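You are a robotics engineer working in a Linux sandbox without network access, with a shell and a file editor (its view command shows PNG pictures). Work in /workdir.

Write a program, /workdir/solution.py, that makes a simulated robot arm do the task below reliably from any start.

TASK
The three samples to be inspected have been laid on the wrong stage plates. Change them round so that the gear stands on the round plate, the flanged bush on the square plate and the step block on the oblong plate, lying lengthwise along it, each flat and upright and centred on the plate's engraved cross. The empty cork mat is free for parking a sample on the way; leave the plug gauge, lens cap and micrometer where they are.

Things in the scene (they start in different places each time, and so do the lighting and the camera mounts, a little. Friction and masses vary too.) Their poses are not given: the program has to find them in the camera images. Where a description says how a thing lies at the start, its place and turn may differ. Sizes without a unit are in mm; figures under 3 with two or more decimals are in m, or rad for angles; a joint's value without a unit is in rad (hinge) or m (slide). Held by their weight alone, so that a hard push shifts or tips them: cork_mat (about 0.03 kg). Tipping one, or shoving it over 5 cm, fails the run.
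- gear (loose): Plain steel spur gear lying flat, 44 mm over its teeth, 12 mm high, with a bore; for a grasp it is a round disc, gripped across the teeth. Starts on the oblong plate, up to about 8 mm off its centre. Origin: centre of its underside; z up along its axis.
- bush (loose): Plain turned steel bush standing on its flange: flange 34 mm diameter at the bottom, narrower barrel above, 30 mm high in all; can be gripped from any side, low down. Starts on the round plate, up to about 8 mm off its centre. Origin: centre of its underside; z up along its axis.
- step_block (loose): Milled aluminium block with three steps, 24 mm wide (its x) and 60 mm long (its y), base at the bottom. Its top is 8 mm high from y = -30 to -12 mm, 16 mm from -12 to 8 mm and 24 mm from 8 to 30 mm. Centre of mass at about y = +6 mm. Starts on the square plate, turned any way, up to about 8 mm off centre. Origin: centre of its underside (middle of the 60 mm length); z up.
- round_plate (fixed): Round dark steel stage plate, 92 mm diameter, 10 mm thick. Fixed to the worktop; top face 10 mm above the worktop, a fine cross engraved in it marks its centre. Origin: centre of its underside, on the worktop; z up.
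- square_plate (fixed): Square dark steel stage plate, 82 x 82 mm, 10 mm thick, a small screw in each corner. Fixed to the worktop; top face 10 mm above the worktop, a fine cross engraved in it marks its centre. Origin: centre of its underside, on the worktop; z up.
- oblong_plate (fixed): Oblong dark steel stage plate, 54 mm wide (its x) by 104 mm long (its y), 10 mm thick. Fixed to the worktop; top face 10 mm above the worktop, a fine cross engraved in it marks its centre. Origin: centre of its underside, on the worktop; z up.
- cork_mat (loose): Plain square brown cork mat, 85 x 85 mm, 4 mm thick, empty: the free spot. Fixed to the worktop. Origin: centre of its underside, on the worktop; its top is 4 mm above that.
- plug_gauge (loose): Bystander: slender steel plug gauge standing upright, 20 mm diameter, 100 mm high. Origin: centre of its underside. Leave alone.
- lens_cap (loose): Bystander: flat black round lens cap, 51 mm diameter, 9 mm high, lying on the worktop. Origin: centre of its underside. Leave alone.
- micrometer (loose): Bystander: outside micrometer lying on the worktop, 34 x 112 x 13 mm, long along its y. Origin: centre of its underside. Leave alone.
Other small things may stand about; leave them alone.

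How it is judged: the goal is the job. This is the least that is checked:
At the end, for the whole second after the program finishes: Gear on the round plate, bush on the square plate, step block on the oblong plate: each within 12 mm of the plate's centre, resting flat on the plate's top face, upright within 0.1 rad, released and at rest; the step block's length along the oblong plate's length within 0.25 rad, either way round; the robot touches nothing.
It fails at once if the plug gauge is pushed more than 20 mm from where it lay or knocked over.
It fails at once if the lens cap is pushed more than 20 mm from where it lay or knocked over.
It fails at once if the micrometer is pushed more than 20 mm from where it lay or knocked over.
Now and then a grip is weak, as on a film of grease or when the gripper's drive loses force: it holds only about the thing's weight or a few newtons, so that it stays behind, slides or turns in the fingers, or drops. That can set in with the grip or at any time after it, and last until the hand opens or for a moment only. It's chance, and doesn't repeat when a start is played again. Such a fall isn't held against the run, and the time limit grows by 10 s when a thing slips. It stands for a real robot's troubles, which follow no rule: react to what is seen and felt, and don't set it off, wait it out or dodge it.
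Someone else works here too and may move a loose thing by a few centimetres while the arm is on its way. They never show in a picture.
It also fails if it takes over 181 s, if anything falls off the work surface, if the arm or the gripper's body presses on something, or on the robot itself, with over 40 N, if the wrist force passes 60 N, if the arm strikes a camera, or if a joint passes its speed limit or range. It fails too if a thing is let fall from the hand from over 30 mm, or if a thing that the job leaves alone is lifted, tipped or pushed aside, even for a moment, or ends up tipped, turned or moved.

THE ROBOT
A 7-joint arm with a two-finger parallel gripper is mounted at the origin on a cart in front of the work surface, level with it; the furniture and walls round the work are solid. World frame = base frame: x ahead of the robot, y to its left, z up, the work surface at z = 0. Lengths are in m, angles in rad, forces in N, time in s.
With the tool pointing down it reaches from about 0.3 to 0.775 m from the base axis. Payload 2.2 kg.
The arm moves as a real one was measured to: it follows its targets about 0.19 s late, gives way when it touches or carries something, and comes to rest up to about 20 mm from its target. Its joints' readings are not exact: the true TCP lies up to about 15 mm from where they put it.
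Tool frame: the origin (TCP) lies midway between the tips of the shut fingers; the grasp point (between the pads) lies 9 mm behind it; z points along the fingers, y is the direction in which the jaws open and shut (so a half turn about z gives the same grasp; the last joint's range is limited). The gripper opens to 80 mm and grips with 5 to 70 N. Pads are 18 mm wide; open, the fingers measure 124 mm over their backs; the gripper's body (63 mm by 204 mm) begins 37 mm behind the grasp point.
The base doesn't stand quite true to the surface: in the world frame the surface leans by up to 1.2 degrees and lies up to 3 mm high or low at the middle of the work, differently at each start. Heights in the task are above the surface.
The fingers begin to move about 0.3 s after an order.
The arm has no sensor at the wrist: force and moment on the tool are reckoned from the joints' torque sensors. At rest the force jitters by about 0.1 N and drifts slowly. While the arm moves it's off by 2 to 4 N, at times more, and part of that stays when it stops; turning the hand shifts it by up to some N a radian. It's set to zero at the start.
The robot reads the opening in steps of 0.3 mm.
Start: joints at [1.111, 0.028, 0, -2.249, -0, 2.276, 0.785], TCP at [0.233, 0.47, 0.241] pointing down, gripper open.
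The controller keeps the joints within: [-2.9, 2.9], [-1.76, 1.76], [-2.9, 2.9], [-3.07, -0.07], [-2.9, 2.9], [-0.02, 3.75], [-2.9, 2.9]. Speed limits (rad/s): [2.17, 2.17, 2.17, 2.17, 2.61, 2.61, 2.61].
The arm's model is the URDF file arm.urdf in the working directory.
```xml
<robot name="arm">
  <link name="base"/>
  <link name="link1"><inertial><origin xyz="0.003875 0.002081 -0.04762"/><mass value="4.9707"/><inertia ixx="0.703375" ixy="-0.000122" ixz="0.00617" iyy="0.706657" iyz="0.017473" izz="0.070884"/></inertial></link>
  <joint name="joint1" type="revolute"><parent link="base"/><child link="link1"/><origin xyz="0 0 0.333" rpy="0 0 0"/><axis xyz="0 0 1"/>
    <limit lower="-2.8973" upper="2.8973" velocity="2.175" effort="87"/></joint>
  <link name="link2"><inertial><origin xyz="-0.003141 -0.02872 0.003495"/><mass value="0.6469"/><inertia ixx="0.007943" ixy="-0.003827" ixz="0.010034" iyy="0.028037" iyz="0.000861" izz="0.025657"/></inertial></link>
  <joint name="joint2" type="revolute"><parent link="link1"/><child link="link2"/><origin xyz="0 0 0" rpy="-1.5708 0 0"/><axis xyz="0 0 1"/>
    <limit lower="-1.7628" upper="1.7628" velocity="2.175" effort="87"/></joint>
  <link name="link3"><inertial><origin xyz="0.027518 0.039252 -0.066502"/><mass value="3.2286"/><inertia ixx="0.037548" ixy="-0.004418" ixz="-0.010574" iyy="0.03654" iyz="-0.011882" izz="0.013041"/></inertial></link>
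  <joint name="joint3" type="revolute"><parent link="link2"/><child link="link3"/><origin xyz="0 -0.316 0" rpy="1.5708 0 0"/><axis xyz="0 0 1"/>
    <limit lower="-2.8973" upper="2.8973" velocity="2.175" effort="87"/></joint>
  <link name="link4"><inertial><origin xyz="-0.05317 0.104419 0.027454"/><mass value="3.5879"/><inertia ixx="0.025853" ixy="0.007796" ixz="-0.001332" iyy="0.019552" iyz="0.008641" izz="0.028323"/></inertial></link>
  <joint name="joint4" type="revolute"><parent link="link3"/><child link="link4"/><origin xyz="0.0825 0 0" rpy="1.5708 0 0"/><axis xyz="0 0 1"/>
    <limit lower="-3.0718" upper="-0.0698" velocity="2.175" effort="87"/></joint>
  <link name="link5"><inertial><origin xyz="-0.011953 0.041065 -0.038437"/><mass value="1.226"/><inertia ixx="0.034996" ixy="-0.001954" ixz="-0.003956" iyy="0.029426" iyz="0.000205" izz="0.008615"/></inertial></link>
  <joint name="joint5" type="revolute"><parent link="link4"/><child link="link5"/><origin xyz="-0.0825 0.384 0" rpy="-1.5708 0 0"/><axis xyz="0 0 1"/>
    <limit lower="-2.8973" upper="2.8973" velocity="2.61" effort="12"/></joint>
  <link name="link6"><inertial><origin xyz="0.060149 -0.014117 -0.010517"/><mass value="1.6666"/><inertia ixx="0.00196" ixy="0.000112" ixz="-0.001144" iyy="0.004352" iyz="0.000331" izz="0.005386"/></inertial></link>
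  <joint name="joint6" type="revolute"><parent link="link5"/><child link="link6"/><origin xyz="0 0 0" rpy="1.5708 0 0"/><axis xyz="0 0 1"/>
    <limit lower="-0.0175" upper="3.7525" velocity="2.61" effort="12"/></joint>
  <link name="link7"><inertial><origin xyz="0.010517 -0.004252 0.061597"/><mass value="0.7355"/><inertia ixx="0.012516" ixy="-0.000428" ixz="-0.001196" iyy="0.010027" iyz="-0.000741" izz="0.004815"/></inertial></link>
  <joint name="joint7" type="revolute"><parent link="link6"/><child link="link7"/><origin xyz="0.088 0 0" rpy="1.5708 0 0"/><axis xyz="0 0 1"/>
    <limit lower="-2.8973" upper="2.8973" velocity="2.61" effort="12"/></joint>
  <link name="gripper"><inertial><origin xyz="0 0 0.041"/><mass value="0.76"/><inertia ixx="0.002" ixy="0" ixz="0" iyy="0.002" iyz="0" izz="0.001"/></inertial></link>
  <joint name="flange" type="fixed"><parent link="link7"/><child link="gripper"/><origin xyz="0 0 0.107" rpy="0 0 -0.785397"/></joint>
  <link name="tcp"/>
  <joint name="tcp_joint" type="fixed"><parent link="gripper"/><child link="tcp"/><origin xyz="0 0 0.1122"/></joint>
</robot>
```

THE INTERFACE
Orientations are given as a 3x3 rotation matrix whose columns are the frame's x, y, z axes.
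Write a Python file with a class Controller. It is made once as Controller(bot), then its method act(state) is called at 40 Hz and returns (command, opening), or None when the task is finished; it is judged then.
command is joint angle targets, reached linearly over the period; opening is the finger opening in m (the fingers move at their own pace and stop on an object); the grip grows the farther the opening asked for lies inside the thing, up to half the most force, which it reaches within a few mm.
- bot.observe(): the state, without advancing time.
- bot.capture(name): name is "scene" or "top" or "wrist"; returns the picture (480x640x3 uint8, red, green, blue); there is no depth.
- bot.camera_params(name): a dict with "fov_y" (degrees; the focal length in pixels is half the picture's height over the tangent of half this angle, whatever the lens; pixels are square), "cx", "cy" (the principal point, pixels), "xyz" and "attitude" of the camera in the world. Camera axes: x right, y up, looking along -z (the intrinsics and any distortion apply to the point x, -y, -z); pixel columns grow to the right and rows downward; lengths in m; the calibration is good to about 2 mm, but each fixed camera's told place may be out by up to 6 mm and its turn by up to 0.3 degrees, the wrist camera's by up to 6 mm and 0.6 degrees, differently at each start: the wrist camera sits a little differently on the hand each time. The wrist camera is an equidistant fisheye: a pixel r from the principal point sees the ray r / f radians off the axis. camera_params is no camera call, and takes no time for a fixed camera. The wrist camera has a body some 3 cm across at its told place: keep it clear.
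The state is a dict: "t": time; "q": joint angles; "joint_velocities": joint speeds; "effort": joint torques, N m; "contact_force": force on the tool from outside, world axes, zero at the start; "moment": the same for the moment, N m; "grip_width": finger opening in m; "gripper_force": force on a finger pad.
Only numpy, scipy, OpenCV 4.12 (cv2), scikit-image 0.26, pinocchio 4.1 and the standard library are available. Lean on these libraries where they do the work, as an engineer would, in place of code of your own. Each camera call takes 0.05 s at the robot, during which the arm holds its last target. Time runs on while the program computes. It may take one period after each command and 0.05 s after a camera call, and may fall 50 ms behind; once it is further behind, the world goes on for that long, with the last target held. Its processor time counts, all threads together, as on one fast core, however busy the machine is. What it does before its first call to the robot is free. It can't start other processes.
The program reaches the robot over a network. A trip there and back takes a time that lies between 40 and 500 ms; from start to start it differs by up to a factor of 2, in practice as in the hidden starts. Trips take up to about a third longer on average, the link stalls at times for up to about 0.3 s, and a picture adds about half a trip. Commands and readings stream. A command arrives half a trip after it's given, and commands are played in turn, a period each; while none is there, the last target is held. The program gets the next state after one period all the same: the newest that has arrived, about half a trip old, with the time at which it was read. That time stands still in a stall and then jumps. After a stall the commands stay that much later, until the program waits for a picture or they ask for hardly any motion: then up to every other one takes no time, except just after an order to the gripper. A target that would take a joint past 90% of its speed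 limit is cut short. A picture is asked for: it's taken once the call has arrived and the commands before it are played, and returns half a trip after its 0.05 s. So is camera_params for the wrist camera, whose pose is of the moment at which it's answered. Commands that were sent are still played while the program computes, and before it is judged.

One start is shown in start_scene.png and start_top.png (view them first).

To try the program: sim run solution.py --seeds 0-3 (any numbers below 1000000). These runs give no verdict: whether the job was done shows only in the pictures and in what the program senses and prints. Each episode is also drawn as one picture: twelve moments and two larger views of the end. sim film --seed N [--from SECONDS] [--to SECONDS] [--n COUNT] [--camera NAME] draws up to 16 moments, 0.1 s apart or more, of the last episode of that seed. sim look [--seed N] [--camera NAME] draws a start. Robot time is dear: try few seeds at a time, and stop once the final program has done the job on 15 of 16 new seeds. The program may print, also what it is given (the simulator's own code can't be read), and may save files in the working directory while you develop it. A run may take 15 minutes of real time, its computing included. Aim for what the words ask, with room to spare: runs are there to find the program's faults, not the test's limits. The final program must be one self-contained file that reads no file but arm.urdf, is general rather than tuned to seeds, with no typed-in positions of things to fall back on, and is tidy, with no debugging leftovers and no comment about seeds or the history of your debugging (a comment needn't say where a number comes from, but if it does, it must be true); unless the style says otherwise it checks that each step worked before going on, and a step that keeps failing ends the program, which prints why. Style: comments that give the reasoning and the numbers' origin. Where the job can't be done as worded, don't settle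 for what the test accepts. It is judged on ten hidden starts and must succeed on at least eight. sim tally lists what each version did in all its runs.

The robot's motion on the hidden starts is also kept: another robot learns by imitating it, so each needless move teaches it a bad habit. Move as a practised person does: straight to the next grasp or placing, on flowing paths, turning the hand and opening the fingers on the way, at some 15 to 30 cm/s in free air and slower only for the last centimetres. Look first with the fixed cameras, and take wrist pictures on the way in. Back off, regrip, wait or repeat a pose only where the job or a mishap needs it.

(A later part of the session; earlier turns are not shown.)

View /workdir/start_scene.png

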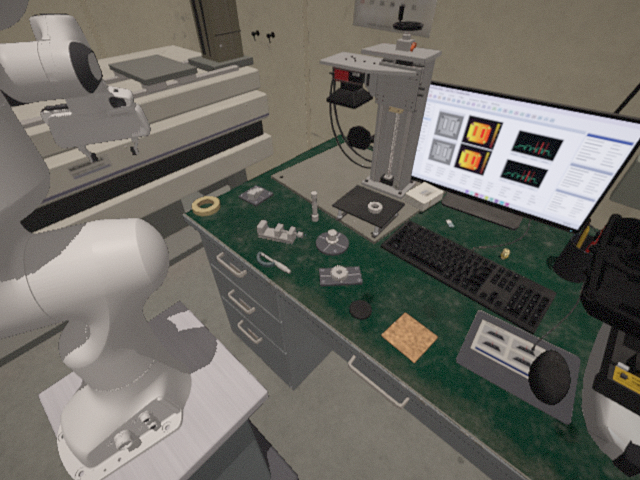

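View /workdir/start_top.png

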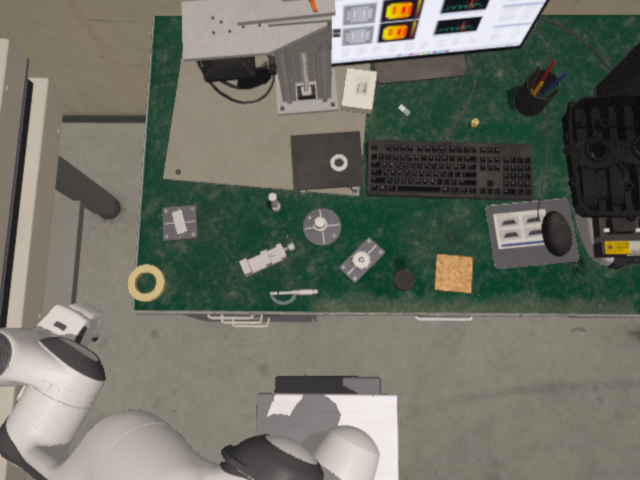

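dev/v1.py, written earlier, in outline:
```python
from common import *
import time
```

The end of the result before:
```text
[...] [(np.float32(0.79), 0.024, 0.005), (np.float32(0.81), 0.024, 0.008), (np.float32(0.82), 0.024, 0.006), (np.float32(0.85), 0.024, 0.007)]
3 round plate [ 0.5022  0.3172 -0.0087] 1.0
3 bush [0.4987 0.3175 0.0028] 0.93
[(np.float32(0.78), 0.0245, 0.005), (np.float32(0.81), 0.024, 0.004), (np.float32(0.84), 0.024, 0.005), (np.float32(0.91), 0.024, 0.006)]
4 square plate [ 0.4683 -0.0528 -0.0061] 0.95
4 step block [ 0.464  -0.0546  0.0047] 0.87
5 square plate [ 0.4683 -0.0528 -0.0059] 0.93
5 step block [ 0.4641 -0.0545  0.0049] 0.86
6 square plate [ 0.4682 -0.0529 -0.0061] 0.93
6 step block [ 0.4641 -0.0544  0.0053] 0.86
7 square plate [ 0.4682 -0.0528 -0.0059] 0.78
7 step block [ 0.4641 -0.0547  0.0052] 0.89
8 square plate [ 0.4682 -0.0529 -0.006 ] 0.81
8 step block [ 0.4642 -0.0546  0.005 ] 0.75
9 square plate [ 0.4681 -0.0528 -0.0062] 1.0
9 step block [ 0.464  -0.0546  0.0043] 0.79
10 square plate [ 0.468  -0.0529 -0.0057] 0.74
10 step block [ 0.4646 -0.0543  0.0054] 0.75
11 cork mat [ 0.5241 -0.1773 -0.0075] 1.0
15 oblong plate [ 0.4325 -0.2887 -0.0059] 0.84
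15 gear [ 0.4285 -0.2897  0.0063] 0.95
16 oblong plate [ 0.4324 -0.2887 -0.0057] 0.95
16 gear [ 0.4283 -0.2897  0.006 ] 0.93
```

```bash
cd /workdir/dev; cat > pad.py <<'E'
from v1 import *
from scipy.optimize import least_squares
log,pics=pickle.load(open('p1.pkl','rb'));MT=pickle.load(open('mt1.pkl','rb'))
px=lambda p,ox,tx:np.array([(p[0]-tx+.5)/4-.5+ox,(p[1]-640+.5)/4-.5+320])
C={'B':[(260,757),(900,745),(1434,778),(1781,775)],'C':[(187,878),(982,862),(1419,916),(1809,912)],'C2':[(201,882),(966,866),(1438,918),(1789,914)],'D':[(262,1078),(903,1063),(1452,1118),(1769,1118)]}
v=View(pics[0]['im'],WP,MT,True);V={}
for k,c in C.items():
    def res(x):return np.concatenate([v.project(np.array([x[0],s*(w/2+x[1]),x[2]]))-px(p,ox,tx) for p,(s,w,ox,tx) in zip(c,[(1,.08,90,0),(-1,.08,440,640),(1,.005,250,1280),(-1,.005,250,1280)])])
    r=least_squares(res,[0,.008,.01],x_scale=.001);print(k,r.x*1000,r.fun);V[k]=r.x
def lines(x,w):
    B,Cc,C2,Dd=x.reshape(4,3);out=[]
    for s in (1,-1):
        f=lambda *P:np.array([[p[0],s*(w/2+p[1]),p[2]] for p in P])
        out+=[f([B[0],.002,B[2]],B,Cc),f(C2,Dd,[Dd[0],.002,Dd[2]])]
    return out
x=np.concatenate([V[k] for k in C])
def samp(x,w,use):
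    P=[];Dr=[]
    for L in lines(x,w):
        for j,(a,b) in enumerate(zip(L[:-1],L[1:])):
            P.append(a+np.outer(np.linspace(.1,.9,12),b-a));Dr.append(np.tile((b-a)/np.linalg.norm(b-a),(12,1)))
    return np.vstack(P),np.vstack(Dr)
x0=x.copy()
for it in range(3):
    obs=[]
    for i,w in [(0,.08),(11,.08),(12,.055),(13,.03),(14,.005)]:
        vv=View(pics[i]['im'],WP,MT,True);obs.append((w,*nearest_edges(vv,np.eye(4),*samp(x,w,0),2)))
    def res(z):
        vv=View(pics[0]['im'],WP,shifted(MT,[0,z[12],0]),True)
        return np.r_[np.concatenate([((vv.project(samp(z[:12],w,0)[0])-t)*n).sum(1)*s for w,t,n,s in obs]),(z[:12]-x0)*1000]
    r=least_squares(res,np.r_[x,0],x_scale=.001,loss='soft_l1',f_scale=.3);x=r.x[:12];print(r.x*1000,r.fun.std())
sh=Shape(lines=lines(x,.08),spacing=.0008);ims=[];A=[]
for f in sorted(glob.glob('s0_*.pkl')):
    d=pickle.load(open(f,'rb'));v=View(d['wrist'],WP,MOUNT,True)
    gs=[pose((0,0,z)) for z in np.arange(-.008,.0081,.002)]
    fs=[refine(v,sh,g.pose,[.005,.005,.005,.005,.005,.005],(5,3,2,2)) for g in search(v,sh,gs,.013,.0007)]
    b=max(fs,key=lambda f:f.score);m=inv(b.pose)@MOUNT;A.append((m[:3,3]-MOUNT[:3,3])*1000)
    print(f,[round(float(f.score),2) for f in fs],A[-1].round(1),np.degrees(pin.log3(b.pose[:3,:3])).round(2))
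    im=d['wrist'].copy();draw(im,v,sh,b.pose);ims.append(im[320:460,100:560])
print(np.mean(A,0),np.std(A,0));montage(ims,4,'m.png')
E
OMP_NUM_THREADS=1 python pad.py
```

View /workdir/dev/m.png

```text
B [9.098  8.9446 6.1415] [ 0.4326 -0.5606  0.2352  0.0179  0.4624  0.2203  0.623   0.2926]
C [ 9.1527  8.898  20.3958] [ 0.1773 -0.2015  0.0558  0.2974  0.5142 -0.0302  0.6355 -0.0574]
C2 [ 9.0971  7.7547 20.5017] [ 0.5987 -0.3276  0.3702  0.2069  0.6419  0.0212  0.8547  0.0911]
D [-8.1607  7.6792 20.8167] [ 0.2695  0.1288  0.1902  0.0742  0.3061  0.3897  0.392  -0.5873]
[ 8.9376  8.9807  5.7785  8.922   8.9816 20.3984  9.0991  7.741  20.4458 -8.2303  7.6548 20.5816 -0.1545] 0.26970341631725564
[ 8.945   8.9825  5.7874  8.9254  8.9771 20.3961  9.1001  7.7332 20.4598 -8.2283  7.6535 20.583  -0.1562] 0.27635181169863177
[ 8.9464  8.9808  5.7886  8.9249  8.9783 20.396   9.1001  7.7316 20.4621 -8.2308  7.6546 20.5807 -0.1562] 0.2769686783025954
s0_000.pkl [0.99, 0.63, 1.0] [ 1.8  3.  -0.5] [0.31 0.04 0.19]
s0_001.pkl [1.0, 1.0, 0.63] [ 0.9 -3.3  0.3] [0.09 0.05 0.11]
s0_002.pkl [1.0, 0.67, 0.63] [3.2 1.3 1.9] [-0.25  0.02 -0.34]
s0_003.pkl [1.0, 1.0, 0.68] [-1.9  1.  -1. ] [0.11 0.07 0.06]
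s0_004.pkl [0.99, 0.99, 0.99] [-2.3  0.7  6. ] [0.16 0.08 0.23]
s0_005.pkl [1.0, 1.0, 0.63] [-5.2  2.1  4.1] [-0.13  0.04 -0.22]
s0_006.pkl [1.0, 1.0, 0.58] [-1.4  2.6 -2.9] [0.13 0.05 0.09]
s0_007.pkl [1.0, 0.68, 0.56] [-1.5 -1.1  0. ] [0.11 0.07 0.14]
s0_008.pkl [1.0, 1.0, 0.64] [ 0.  -1.6  0. ] [-0.26  0.04 -0.32]
s0_009.pkl [1.0, 1.0, 0.68] [-1.1  3.  -0.4] [-0.03 -0.02 -0.09]
s0_010.pkl [0.99, 0.99, 0.6] [ 2.4 -2.8  4.1] [0.18 0.02 0.12]
s0_011.pkl [0.99, 0.99, 0.63] [3.4 2.  3. ] [-0.2   0.03 -0.23]
s0_012.pkl [0.99, 0.68, 0.6] [-3.4  0.5 -2.2] [ 0.04  0.04 -0.05]
s0_013.pkl [1.0, 1.0, 0.66] [-1.   3.4 -1.4] [-0.18 -0.01 -0.2 ]
s0_014.pkl [1.0, 1.0, 0.64] [1.4 2.3 0.2] [ 0.1   0.01 -0.02]
s0_015.pkl [1.0, 0.65, 1.0] [-2.8 -4.4 -2.2] [ 0.09  0.11 -0.04]
s0_016.pkl [1.0, 0.67, 0.6] [ 1.5 -0.6 -2. ] [-0.17  0.03 -0.14]
s0_017.pkl [1.0, 0.65, 0.6] [-4.9 -0.4 -2.3] [-0.24  0.04 -0.37]
s0_018.pkl [1.0, 1.0, 0.63] [ 2.   1.6 -2.9] [-0.13  0.02 -0.24]
s0_019.pkl [0.99, 0.99, 0.66] [ 0.6 -2.2  1.2] [-0.14 -0.01 -0.35]
s0_020.pkl [1.0, 0.99, 0.67] [-1.9  1.  -0.8] [0.08 0.09 0.08]
s0_021.pkl [0.99, 0.99, 0.58] [-3.2  0.5 -0.1] [-0.1   0.01 -0.07]
s0_022.pkl [0.99, 0.99, 0.68] [1.2 1.3 3.1] [ 0.06 -0.    0.11]
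s0_023.pkl [0.98, 0.98, 0.58] [-0.5  1.  -3.5] [-0.22  0.05 -0.26]
s0_024.pkl [0.98, 0.68, 0.98] [-5.5 -3.6  3.6] [0.19 0.02 0.14]
s0_025.pkl [0.99, 0.99, 0.62] [ 1.5 -2.6  0.6] [ 0.28 -0.    0.16]
s0_026.pkl [1.0, 1.0, 0.64] [ 3.1 -0.2 -0.4] [-0.05  0.05 -0.22]
s0_027.pkl [1.0, 1.0, 0.68] [-1.3  3.8  3.4] [-0.12  0.02 -0.07]
s0_028.pkl [0.96, 0.96, 0.96] [-3.3 -2.1  3.6] [-0.1  -0.04 -0.09]
s0_029.pkl [0.98, 0.98, 0.57] [ 1.9  1.1 -1.7] [0.23 0.01 0.34]
[-0.5395  0.2331  0.3578] [2.519  2.2122 2.4667]
```

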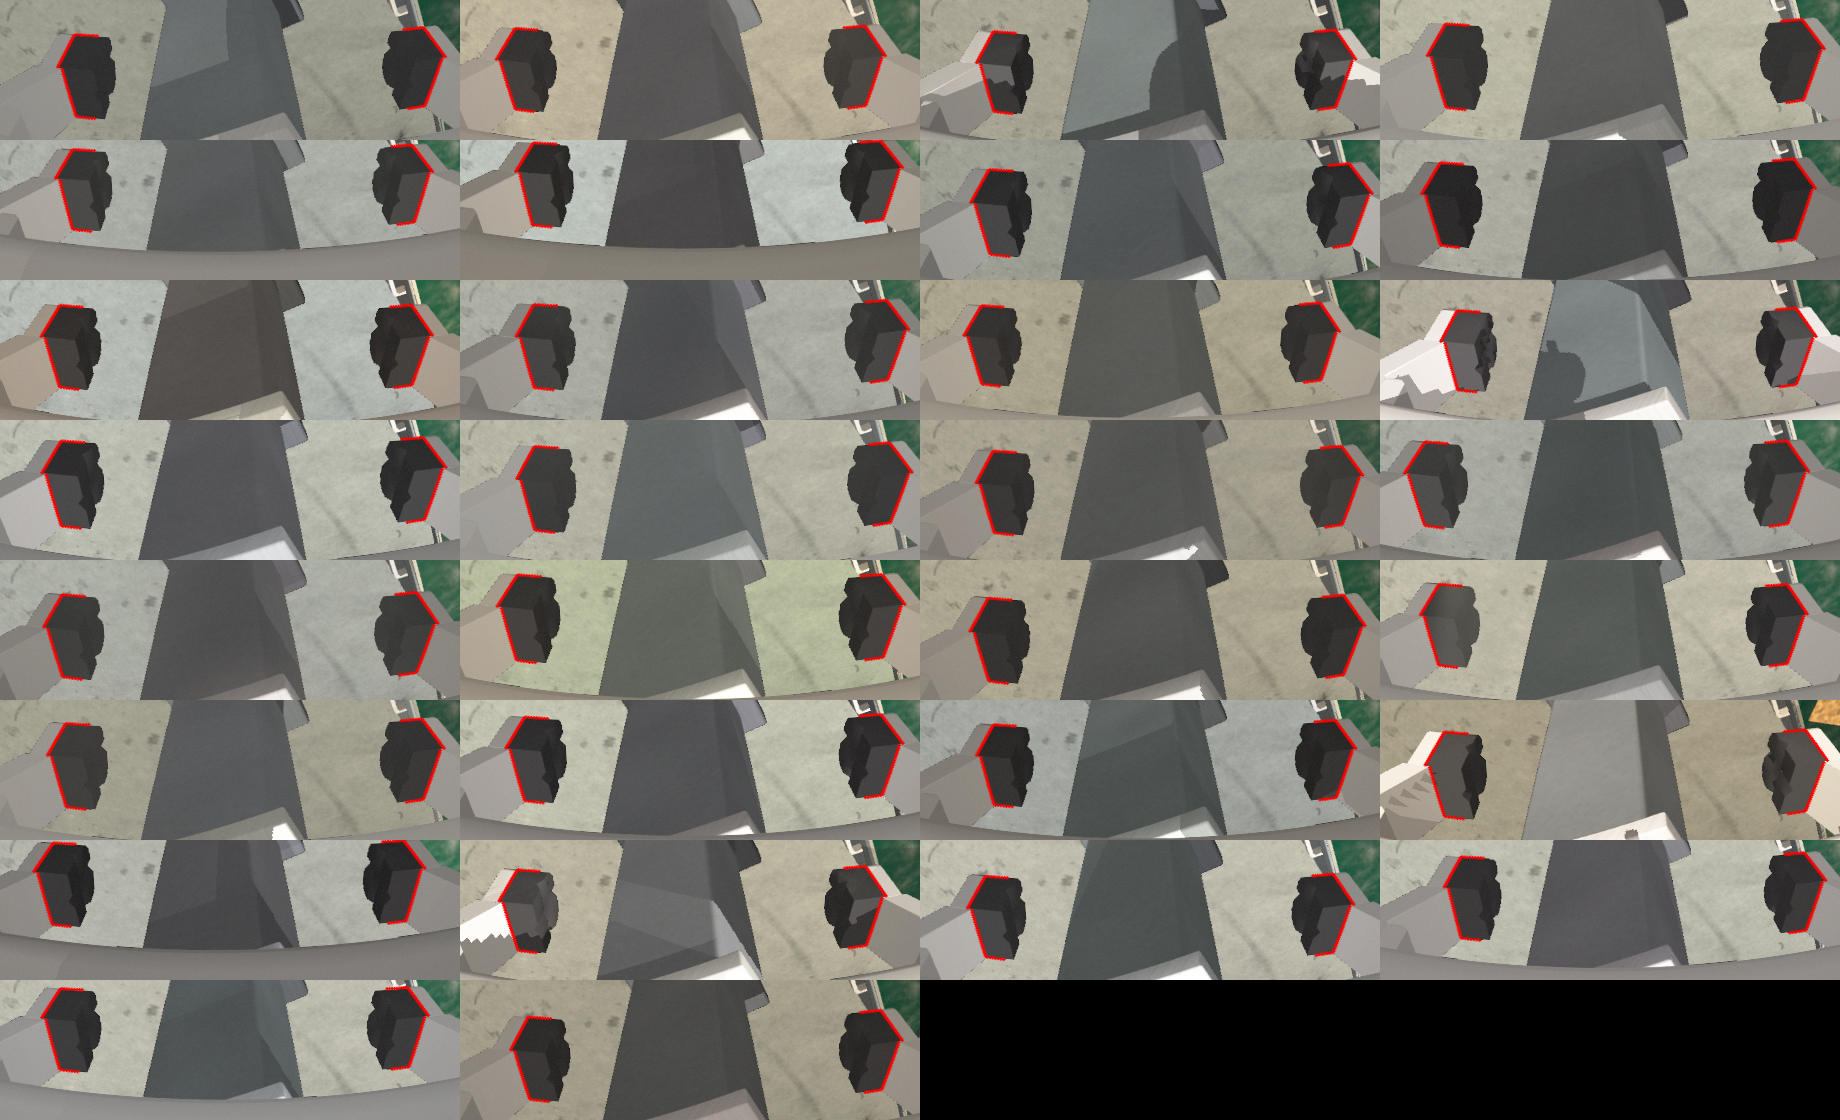

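```bash
cd /workdir/dev; cat > part2.py <<'E'


# ---------------------------------------------------------------- the wrist camera

def pad_edges(opening):
    """Outline of the black finger pads in the hand frame, triangulated from wrist pictures."""
    lines = []
    for side in (1, -1):
        for line in ([[8.9, 2.0, 5.8], [8.9, 9.0, 5.8], [8.9, 9.0, 20.4]],
                     [[9.1, 7.7, 20.5], [-8.2, 7.7, 20.6], [-8.2, 2.0, 20.6]]):
            lines.append((np.array(line) / 1000 + [0, opening / 2, 0]) * [1, side, 1])
    return Shape(lines=lines, spacing=0.0008)


def true_mount(view, opening):
    """The wrist camera's pose on the hand, from where the pads appear; view is in the hand frame."""
    pads = pad_edges(opening)
    depths = [pose(UP * z) for z in np.linspace(-0.008, 0.008, 9)]
    best = max((refine(view, pads, rough.pose, [0.005] * 6, (5, 3, 2, 2))
                for rough in search(view, pads, depths, 0.013, 0.0007)), key=lambda fit: fit.score)
    if best.score < 0.7:
        raise GiveUp("the wrist camera doesn't see the finger pads")
    return inv(best.pose) @ view.camera


def own_parts(opening):
    """The parts of the hand that hide things from the wrist camera."""
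    parts = [Prism(rectangle(-0.03, 0.015, -0.1, 0.1), 0.046, 0.06)]
    for side in (1, -1):
        for half, inner, outer, z0, z1 in ((0.010, 0, 0.014, 0.002, 0.022), (0.012, 0.007, 0.027, 0.02, 0.05)):
            y0, y1 = sorted((side * (opening / 2 + inner), side * (opening / 2 + outer)))
            parts.append(Prism(rectangle(-half, half, y0, y1), z0, z1))
    return parts


# ---------------------------------------------------------------- the map of the bench

class Drift:
    """The smooth shift from the map to another frame, learnt from things seen in both.

    A Gaussian process: about 10 mm in common (camera and joint errors), and as much again
    changing across the bench (its lean, the joints' errors).
    """

    def __init__(self):
        self.seen = {}

    @staticmethod
    def kernel(a, b):
        distance = np.linalg.norm(a[..., None, :2] - b[:, :2], axis=-1)
        return 0.01 ** 2 * (1 + np.exp(-0.5 * (distance / 0.5) ** 2))

    def add(self, key, on_map, there):
        self.seen[key] = (on_map, there - on_map)
        self.places, shifts = (np.array(column) for column in zip(*self.seen.values()))
        noise = 0.001 ** 2 * np.eye(len(shifts))
        self.weights = np.linalg.solve(self.kernel(self.places, self.places) + noise, shifts)

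    def at(self, points):
        return self.kernel(points, self.places) @ self.weights if self.seen else np.zeros(points.shape)

    def from_map(self, T):
        return shifted(T, self.at(T[:3, 3]))

    def to_map(self, T):
        return shifted(T, -self.at(T[:3, 3]))


def ramp(value, low, high):
    return np.clip((value - low) / (high - low), 0, 1)


def materials(image):
    """How much each pixel looks like the green worktop, like cork and like bright steel."""
    light, green, warm = cv2.split(tones(cv2.GaussianBlur(image, (0, 0), 0.6)))
    worktop = ramp(green, 0.12, 0.28)
    cork = ramp(warm, 0.45, 0.7) * ramp(light, 4.4, 4.8)
    # Steel stands out from whatever lies within some 50 mm (21 pixels) of it.
    lift = cv2.morphologyEx(light, cv2.MORPH_TOPHAT, np.ones((21, 21), np.uint8))
    steel = ramp(lift, 0.12, 0.3) * ramp(light, 4.95, 5.15) * (1 - cork)
    return worktop * (1 - cork), cork, steel


def outline_mask(thing, yaw, cell, half):
    """A station's footprint as a small picture, centred."""
    corners = carry(pose(yaw=yaw), loop(thing.shape.prisms[0].outline, 0))[:, 1::-1] / cell + half
    fine = np.zeros(((2 * half + 1) * 4,) * 2, np.float32)
    cv2.fillPoly(fine, [np.int32(np.round(corners * 4 + 1.5))], 1)
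    return cv2.resize(fine, (2 * half + 1,) * 2, interpolation=cv2.INTER_AREA)


def on_top(station, T):
    return shifted(T, UP * station.height)


def roughly(view, thing, T, reach):
    """Fit a thing standing at about T in a fixed camera's picture, where a pixel is 2 to 3 mm."""
    sigma = [0.01, 0.01, 0, 0, 0, 0.2 if thing.period else 0]
    fits = [refine(view, thing.shape, rough.pose, sigma, (2, 2))
            for rough in search(view, thing.shape, turns(thing, T), reach, 0.002, keep=2)]
    return max(fits, key=lambda fit: fit.score, default=Fit(T, 0.0))


class Bench:
    """Stations (plates and mat) and obstacles in the map: the top camera's frame, worktop at z = 0."""

    CELL = 0.004
    XS = np.arange(0.26, 0.80, CELL)    # the arm's reach with the tool pointing down
    YS = np.arange(-0.62, 0.62, CELL)
    LOW = 0.06      # the tallest dull thing near the plates (the measuring stand's stage), triangulated

    def __init__(self, top, scene):
        self.top = top
        self.top_materials = materials(top.image)
        self.stations = self.find_stations()
        self.scene_drift = Drift()
        for station, T in self.stations.items():
            fit = roughly(scene, station, T, 0.026)
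            if fit.score > 0.5:
                self.scene_drift.add(station, T[:3, 3], fit.pose[:3, 3])
        self.steel, self.clutter = self.find_obstacles(scene)

    def find_stations(self):
        """Match each station's colours against the top picture, then let its edges confirm it."""
        worktop, cork, steel = (self.top.flatten(self.XS, self.YS, 0.01, m) for m in self.top_materials)
        half, options = 18, {}

        def mean_under(layer, mask):
            return cv2.filter2D(layer, -1, mask / mask.sum())

        for station in (ROUND, SQUARE, OBLONG, MAT):
            inside = cork if station is MAT else 1 - worktop - cork
            yaws = [yaw_of(T) for T in turns(station, pose())]
            scores = []
            for yaw in yaws:
                mask = outline_mask(station, yaw, self.CELL, half)
                rim = cv2.dilate(mask, np.ones((5, 5), np.uint8)) - mask
                scores.append(mean_under(inside, mask) - mean_under(inside, rim))
            score, turn = np.max(scores, 0), np.argmax(scores, 0)
            if station is not MAT:      # every plate starts with a sample on its middle
                score += 0.3 * cv2.blur(steel, (7, 7))
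            options[station] = []
            for _ in range(4):
                i, j = np.unravel_index(score.argmax(), score.shape)
                guess = pose((self.XS[i], self.YS[j], 0), yaws[turn[i, j]])
                fit = refine(self.top, station.shape, guess,
                             [0.01, 0.01, 0, 0, 0, 0.2 if station.period else 0], (3, 2, 2))
                options[station].append(Fit(fit.pose, fit.score * score[i, j]))
                score[max(i - 10, 0):i + 11, max(j - 10, 0):j + 11] = 0
        apart = [fits for fits in itertools.product(*options.values())
                 if all(gap(a.pose, b.pose) > 0.06 for a, b in itertools.combinations(fits, 2))]
        if not apart:
            raise GiveUp("the top camera doesn't show three plates and a mat")
        best = dict(zip(options, max(apart, key=lambda fits: sum(fit.score for fit in fits))))
        self.scores = {s.name: [round(float(f.score), 2) for f in o] for s, o in options.items()}  # DEV
        for station, fit in best.items():
            if fit.score < 0.25:
                raise GiveUp(f"the top camera doesn't show the {station.name}")
        return {station: fit.pose for station, fit in best.items()}

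    def find_obstacles(self, scene):
        """Columns (x, y, height) of bright steel, and of anything else that isn't worktop.

        A point can be filled only if both cameras see such a thing through it.  That bounds
        slender steel things, such as the plug gauge, closely; for broad dull ones the bound
        is loose, so it is capped at LOW.
        """
        grid = np.dstack([*np.meshgrid(self.XS, self.YS, indexing="ij"), np.zeros((len(self.XS), len(self.YS)))])
        green = self.top.flatten(self.XS, self.YS, 0, self.top_materials[0]) > 0.9
        green = ndimage.binary_opening(green, iterations=3)
        region = np.zeros(green.shape, np.uint8)
        cv2.fillConvexPoly(region, cv2.convexHull(cv2.findNonZero(np.uint8(green))), 1)
        for station, T in self.stations.items():
            local = carry(inv(T), grid)[..., :2].astype(np.float32)
            sides = station.shape.prisms[0]
            near = np.abs(local).max(-1) < 0.07
            region[near] &= ~(local[near] @ sides.normals[:-2, :2].T < sides.limits[:-2] + 0.004).all(-1)
        cells = grid[region > 0]
        layers = []
        for worktop, cork, steel in (self.top_materials, materials(scene.image)):
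            layers.append(np.dstack([cv2.dilate(steel, np.ones((3, 3), np.uint8)), 1 - worktop - cork]))
        looks = [(self.top, layers[0], cells), (scene, layers[1], cells + self.scene_drift.at(cells))]
        heights = np.zeros((len(cells), 2))
        for z in np.arange(0.01, 0.115, 0.005):
            filled = np.ones(heights.shape, bool)
            for view, layer, points in looks:
                column, row = np.int32(view.project(points + UP * z) + 0.5).T
                filled &= layer[row.clip(0, layer.shape[0] - 1), column.clip(0, layer.shape[1] - 1)] > 0.5
            filled[:, 1] &= z < self.LOW + 1e-6
            heights[filled] = z
        steel, clutter = (np.c_[cells[:, :2], h][h > 0] for h in heights.T)
        return steel, clutter[::3]

    def newcomers(self, top):
        """Places where a new top picture shows bright steel that the first did not, largest first."""
        then, now = (self.top.flatten(self.XS, self.YS, 0.01, steel) > 0.5
                     for steel in (self.top_materials[2], materials(top.image)[2]))
        labels, count = ndimage.label(ndimage.binary_opening(now & ~then, np.ones((2, 2))))
        blobs = sorted((np.argwhere(labels == k + 1) for k in range(count)), key=len, reverse=True)
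        return [pose((*(np.array([self.XS[0], self.YS[0]]) + blob.mean(0) * self.CELL), 0)) for blob in blobs]
E
cat > v2.py <<'E'
from v1 import *
exec(open('part2.py').read())
ims=[];ms=[]
for f in sorted(glob.glob('s0_*.pkl')):
    d=pickle.load(open(f,'rb'));t=time.process_time();top=View(d['top'],d['top_p']);sc=View(d['scene'],d['scene_p'])
    b=Bench(top,sc);S={s:roughly(top,s,on_top(p,b.stations[p]),.016) for s,p in START.items()}
    t=time.process_time()-t
    tall=b.steel[b.steel[:,2]>.085]
    print(f,round(t,2),list(b.scores.values()),[round(float(x.score),2) for x in S.values()],len(b.scene_drift.seen),len(b.steel),len(b.clutter),len(tall))
    im=rect(d['top'],d['top_p'],0.01,.30,.76,-.47,.47,.002);P=lambda p:(int((.47-p[1])/.002),int((.76-p[0])/.002))
    for p in b.clutter: cv2.circle(im,P(p),0,(0,0,int(p[2]/.06*255)),-1)
    for p in b.steel: cv2.circle(im,P(p),1,(255,0,0) if p[2]>.085 else (255,160,0) if p[2]>.06 else (255,0,255) if p[2]>.03 else (0,255,255),-1)
    for s,T in list(b.stations.items())+[(s,x.pose) for s,x in S.items()]:
        for pr in s.shape.prisms: cv2.polylines(im,[np.int32([P(p) for p in carry(T,loop(pr.outline,0))])],1,(255,255,0) if s not in START else (255,0,0))
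    ims.append(im)
    if len(ms)<6:ms+=[np.uint8(np.dstack(materials(d[k]))[...,[1,0,2]]*255) for k in ('top','scene')]
montage(ims,4,'m2.png');montage(ms,3,'m.png')
E
OMP_NUM_THREADS=1 python v2.py
```

View /workdir/dev/m2.png

View /workdir/dev/m.png

```text
s0_000.pkl 0.37 [[1.07, 0.41, 0.38, 0.34], [1.18, 0.43, 0.38, 0.31], [1.11, 0.55, 0.33, 0.35], [0.49, 0.1, 0.08, 0.08]] [0.9, 0.88, 0.85] 4 1690 4424 271
s0_001.pkl 0.37 [[1.17, 0.36, 0.32, 0.38], [1.13, 0.48, 0.35, 0.33], [1.13, 0.57, 0.38, 0.27], [0.58, 0.11, 0.13, 0.09]] [0.94, 0.85, 0.84] 4 1858 4445 387
s0_002.pkl 0.36 [[1.01, 0.42, 0.37, 0.21], [1.17, 0.36, 0.41, 0.34], [1.03, 0.52, 0.38, 0.34], [0.59, 0.11, 0.1, 0.09]] [0.92, 0.82, 0.84] 4 2192 4429 589
s0_003.pkl 0.36 [[1.18, 0.42, 0.26, 0.36], [1.06, 0.6, 0.29, 0.33], [0.55, 0.82, 0.42, 0.3], [0.47, 0.1, 0.09, 0.08]] [0.82, 0.89, 0.99] 4 1819 4512 380
s0_004.pkl 0.36 [[1.11, 0.55, 0.32, 0.38], [1.1, 0.47, 0.38, 0.32], [1.15, 0.41, 0.39, 0.26], [0.56, 0.05, 0.05, 0.04]] [0.9, 0.9, 0.82] 4 1941 4435 465
s0_005.pkl 0.36 [[1.07, 0.43, 0.28, 0.39], [1.15, 0.35, 0.34, 0.36], [1.2, 0.56, 0.46, 0.36], [0.52, 0.1, 0.07, 0.08]] [0.94, 0.89, 0.84] 4 2019 4411 521
s0_006.pkl 0.37 [[1.06, 0.4, 0.24, 0.29], [1.15, 0.4, 0.26, 0.27], [1.11, 0.47, 0.55, 0.25], [0.51, 0.08, 0.08, 0.06]] [0.88, 0.86, 0.74] 4 1835 4444 361
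s0_007.pkl 0.36 [[0.97, 0.44, 0.34, 0.35], [1.08, 0.3, 0.31, 0.36], [0.96, 0.57, 0.49, 0.23], [0.43, 0.06, 0.05, 0.06]] [0.92, 0.85, 0.82] 4 2071 4464 385
s0_008.pkl 0.36 [[1.15, 0.51, 0.4, 0.34], [1.14, 0.42, 0.38, 0.28], [0.88, 0.54, 0.44, 0.28], [0.65, 0.09, 0.05, 0.07]] [0.92, 0.91, 0.8] 4 2093 4371 516
s0_009.pkl 0.36 [[0.41, 0.8, 0.34, 0.38], [1.2, 0.33, 0.29, 0.3], [1.1, 0.51, 0.45, 0.37], [0.49, 0.1, 0.07, 0.08]] [0.94, 0.86, 0.87] 4 1817 4366 302
s0_010.pkl 0.36 [[1.14, 0.44, 0.23, 0.28], [1.14, 0.44, 0.25, 0.25], [0.96, 0.45, 0.31, 0.24], [0.74, 0.03, 0.03, 0.04]] [0.9, 0.96, 0.84] 4 1772 4457 343
s0_011.pkl 0.36 [[1.06, 0.44, 0.37, 0.4], [1.04, 0.33, 0.38, 0.32], [1.04, 0.53, 0.35, 0.3], [0.73, 0.08, 0.07, 0.04]] [0.92, 0.82, 0.76] 4 1830 4661 350
s0_012.pkl 0.36 [[0.44, 0.9, 0.24, 0.4], [1.12, 0.29, 0.35, 0.33], [1.17, 0.5, 0.31, 0.3], [0.38, 0.07, 0.08, 0.07]] [0.81, 0.82, 0.8] 4 1900 4513 397
s0_013.pkl 0.36 [[1.08, 0.43, 0.26, 0.3], [1.12, 0.29, 0.33, 0.3], [1.15, 0.54, 0.39, 0.31], [0.6, 0.03, 0.02, 0.03]] [0.95, 0.91, 0.79] 4 1731 4430 297
s0_014.pkl 0.36 [[1.08, 0.47, 0.33, 0.34], [1.16, 0.4, 0.35, 0.32], [1.06, 0.48, 0.31, 0.38], [0.58, 0.13, 0.12, 0.1]] [0.86, 0.87, 0.82] 4 1781 4581 337
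s0_015.pkl 0.36 [[1.1, 0.37, 0.32, 0.27], [1.11, 0.39, 0.34, 0.25], [1.16, 0.46, 0.29, 0.32], [0.64, 0.04, 0.04, 0.02]] [0.94, 0.88, 0.85] 4 1938 4449 536
s0_016.pkl 0.36 [[1.08, 0.55, 0.28, 0.38], [1.19, 0.41, 0.34, 0.38], [1.09, 0.57, 0.3, 0.42], [0.48, 0.09, 0.09, 0.11]] [0.9, 0.88, 0.82] 4 2002 4443 410
s0_017.pkl 0.36 [[1.09, 0.49, 0.27, 0.24], [1.12, 0.33, 0.27, 0.19], [0.5, 0.74, 0.37, 0.26], [0.74, 0.09, 0.09, 0.09]] [0.91, 0.85, 0.81] 4 1822 4470 357
s0_018.pkl 0.36 [[1.17, 0.5, 0.36, 0.33], [1.13, 0.36, 0.42, 0.42], [1.17, 0.58, 0.41, 0.3], [0.61, 0.09, 0.1, 0.09]] [0.85, 0.82, 0.79] 4 1822 4476 342
s0_019.pkl 0.36 [[1.16, 0.41, 0.34, 0.28], [1.07, 0.44, 0.29, 0.23], [0.93, 0.49, 0.39, 0.27], [0.56, 0.06, 0.07, 0.04]] [0.79, 0.95, 0.76] 4 1879 4503 366
s0_020.pkl 0.36 [[1.09, 0.41, 0.34, 0.37], [1.17, 0.38, 0.32, 0.3], [1.1, 0.56, 0.31, 0.35], [0.54, 0.03, 0.05, 0.04]] [0.94, 0.81, 0.72] 4 1813 4508 351
s0_021.pkl 0.36 [[1.1, 0.44, 0.27, 0.3], [1.06, 0.33, 0.25, 0.26], [1.13, 0.52, 0.61, 0.3], [0.4, 0.08, 0.05, 0.06]] [0.92, 0.87, 0.87] 4 1865 4409 411
s0_022.pkl 0.36 [[1.13, 0.46, 0.32, 0.41], [1.15, 0.42, 0.36, 0.27], [0.58, 0.86, 0.39, 0.26], [0.53, 0.1, 0.05, 0.09]] [0.83, 0.88, 0.88] 4 2054 4436 389
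s0_023.pkl 0.35 [[1.1, 0.44, 0.32, 0.38], [1.0, 0.44, 0.37, 0.33], [1.05, 0.52, 0.31, 0.31], [0.74, 0.08, 0.08, 0.08]] [0.96, 0.81, 0.84] 4 1841 4417 419
Traceback (most recent call last):
  File "/workdir/dev/v2.py", line 6, in <module>
    b=Bench(top,sc);S={s:roughly(top,s,on_top(p,b.stations[p]),.016) for s,p in START.items()}
  File "<string>", line 115, in __init__
  File "<string>", line 158, in find_stations
v1.GiveUp: the top camera doesn't show the cork mat
```

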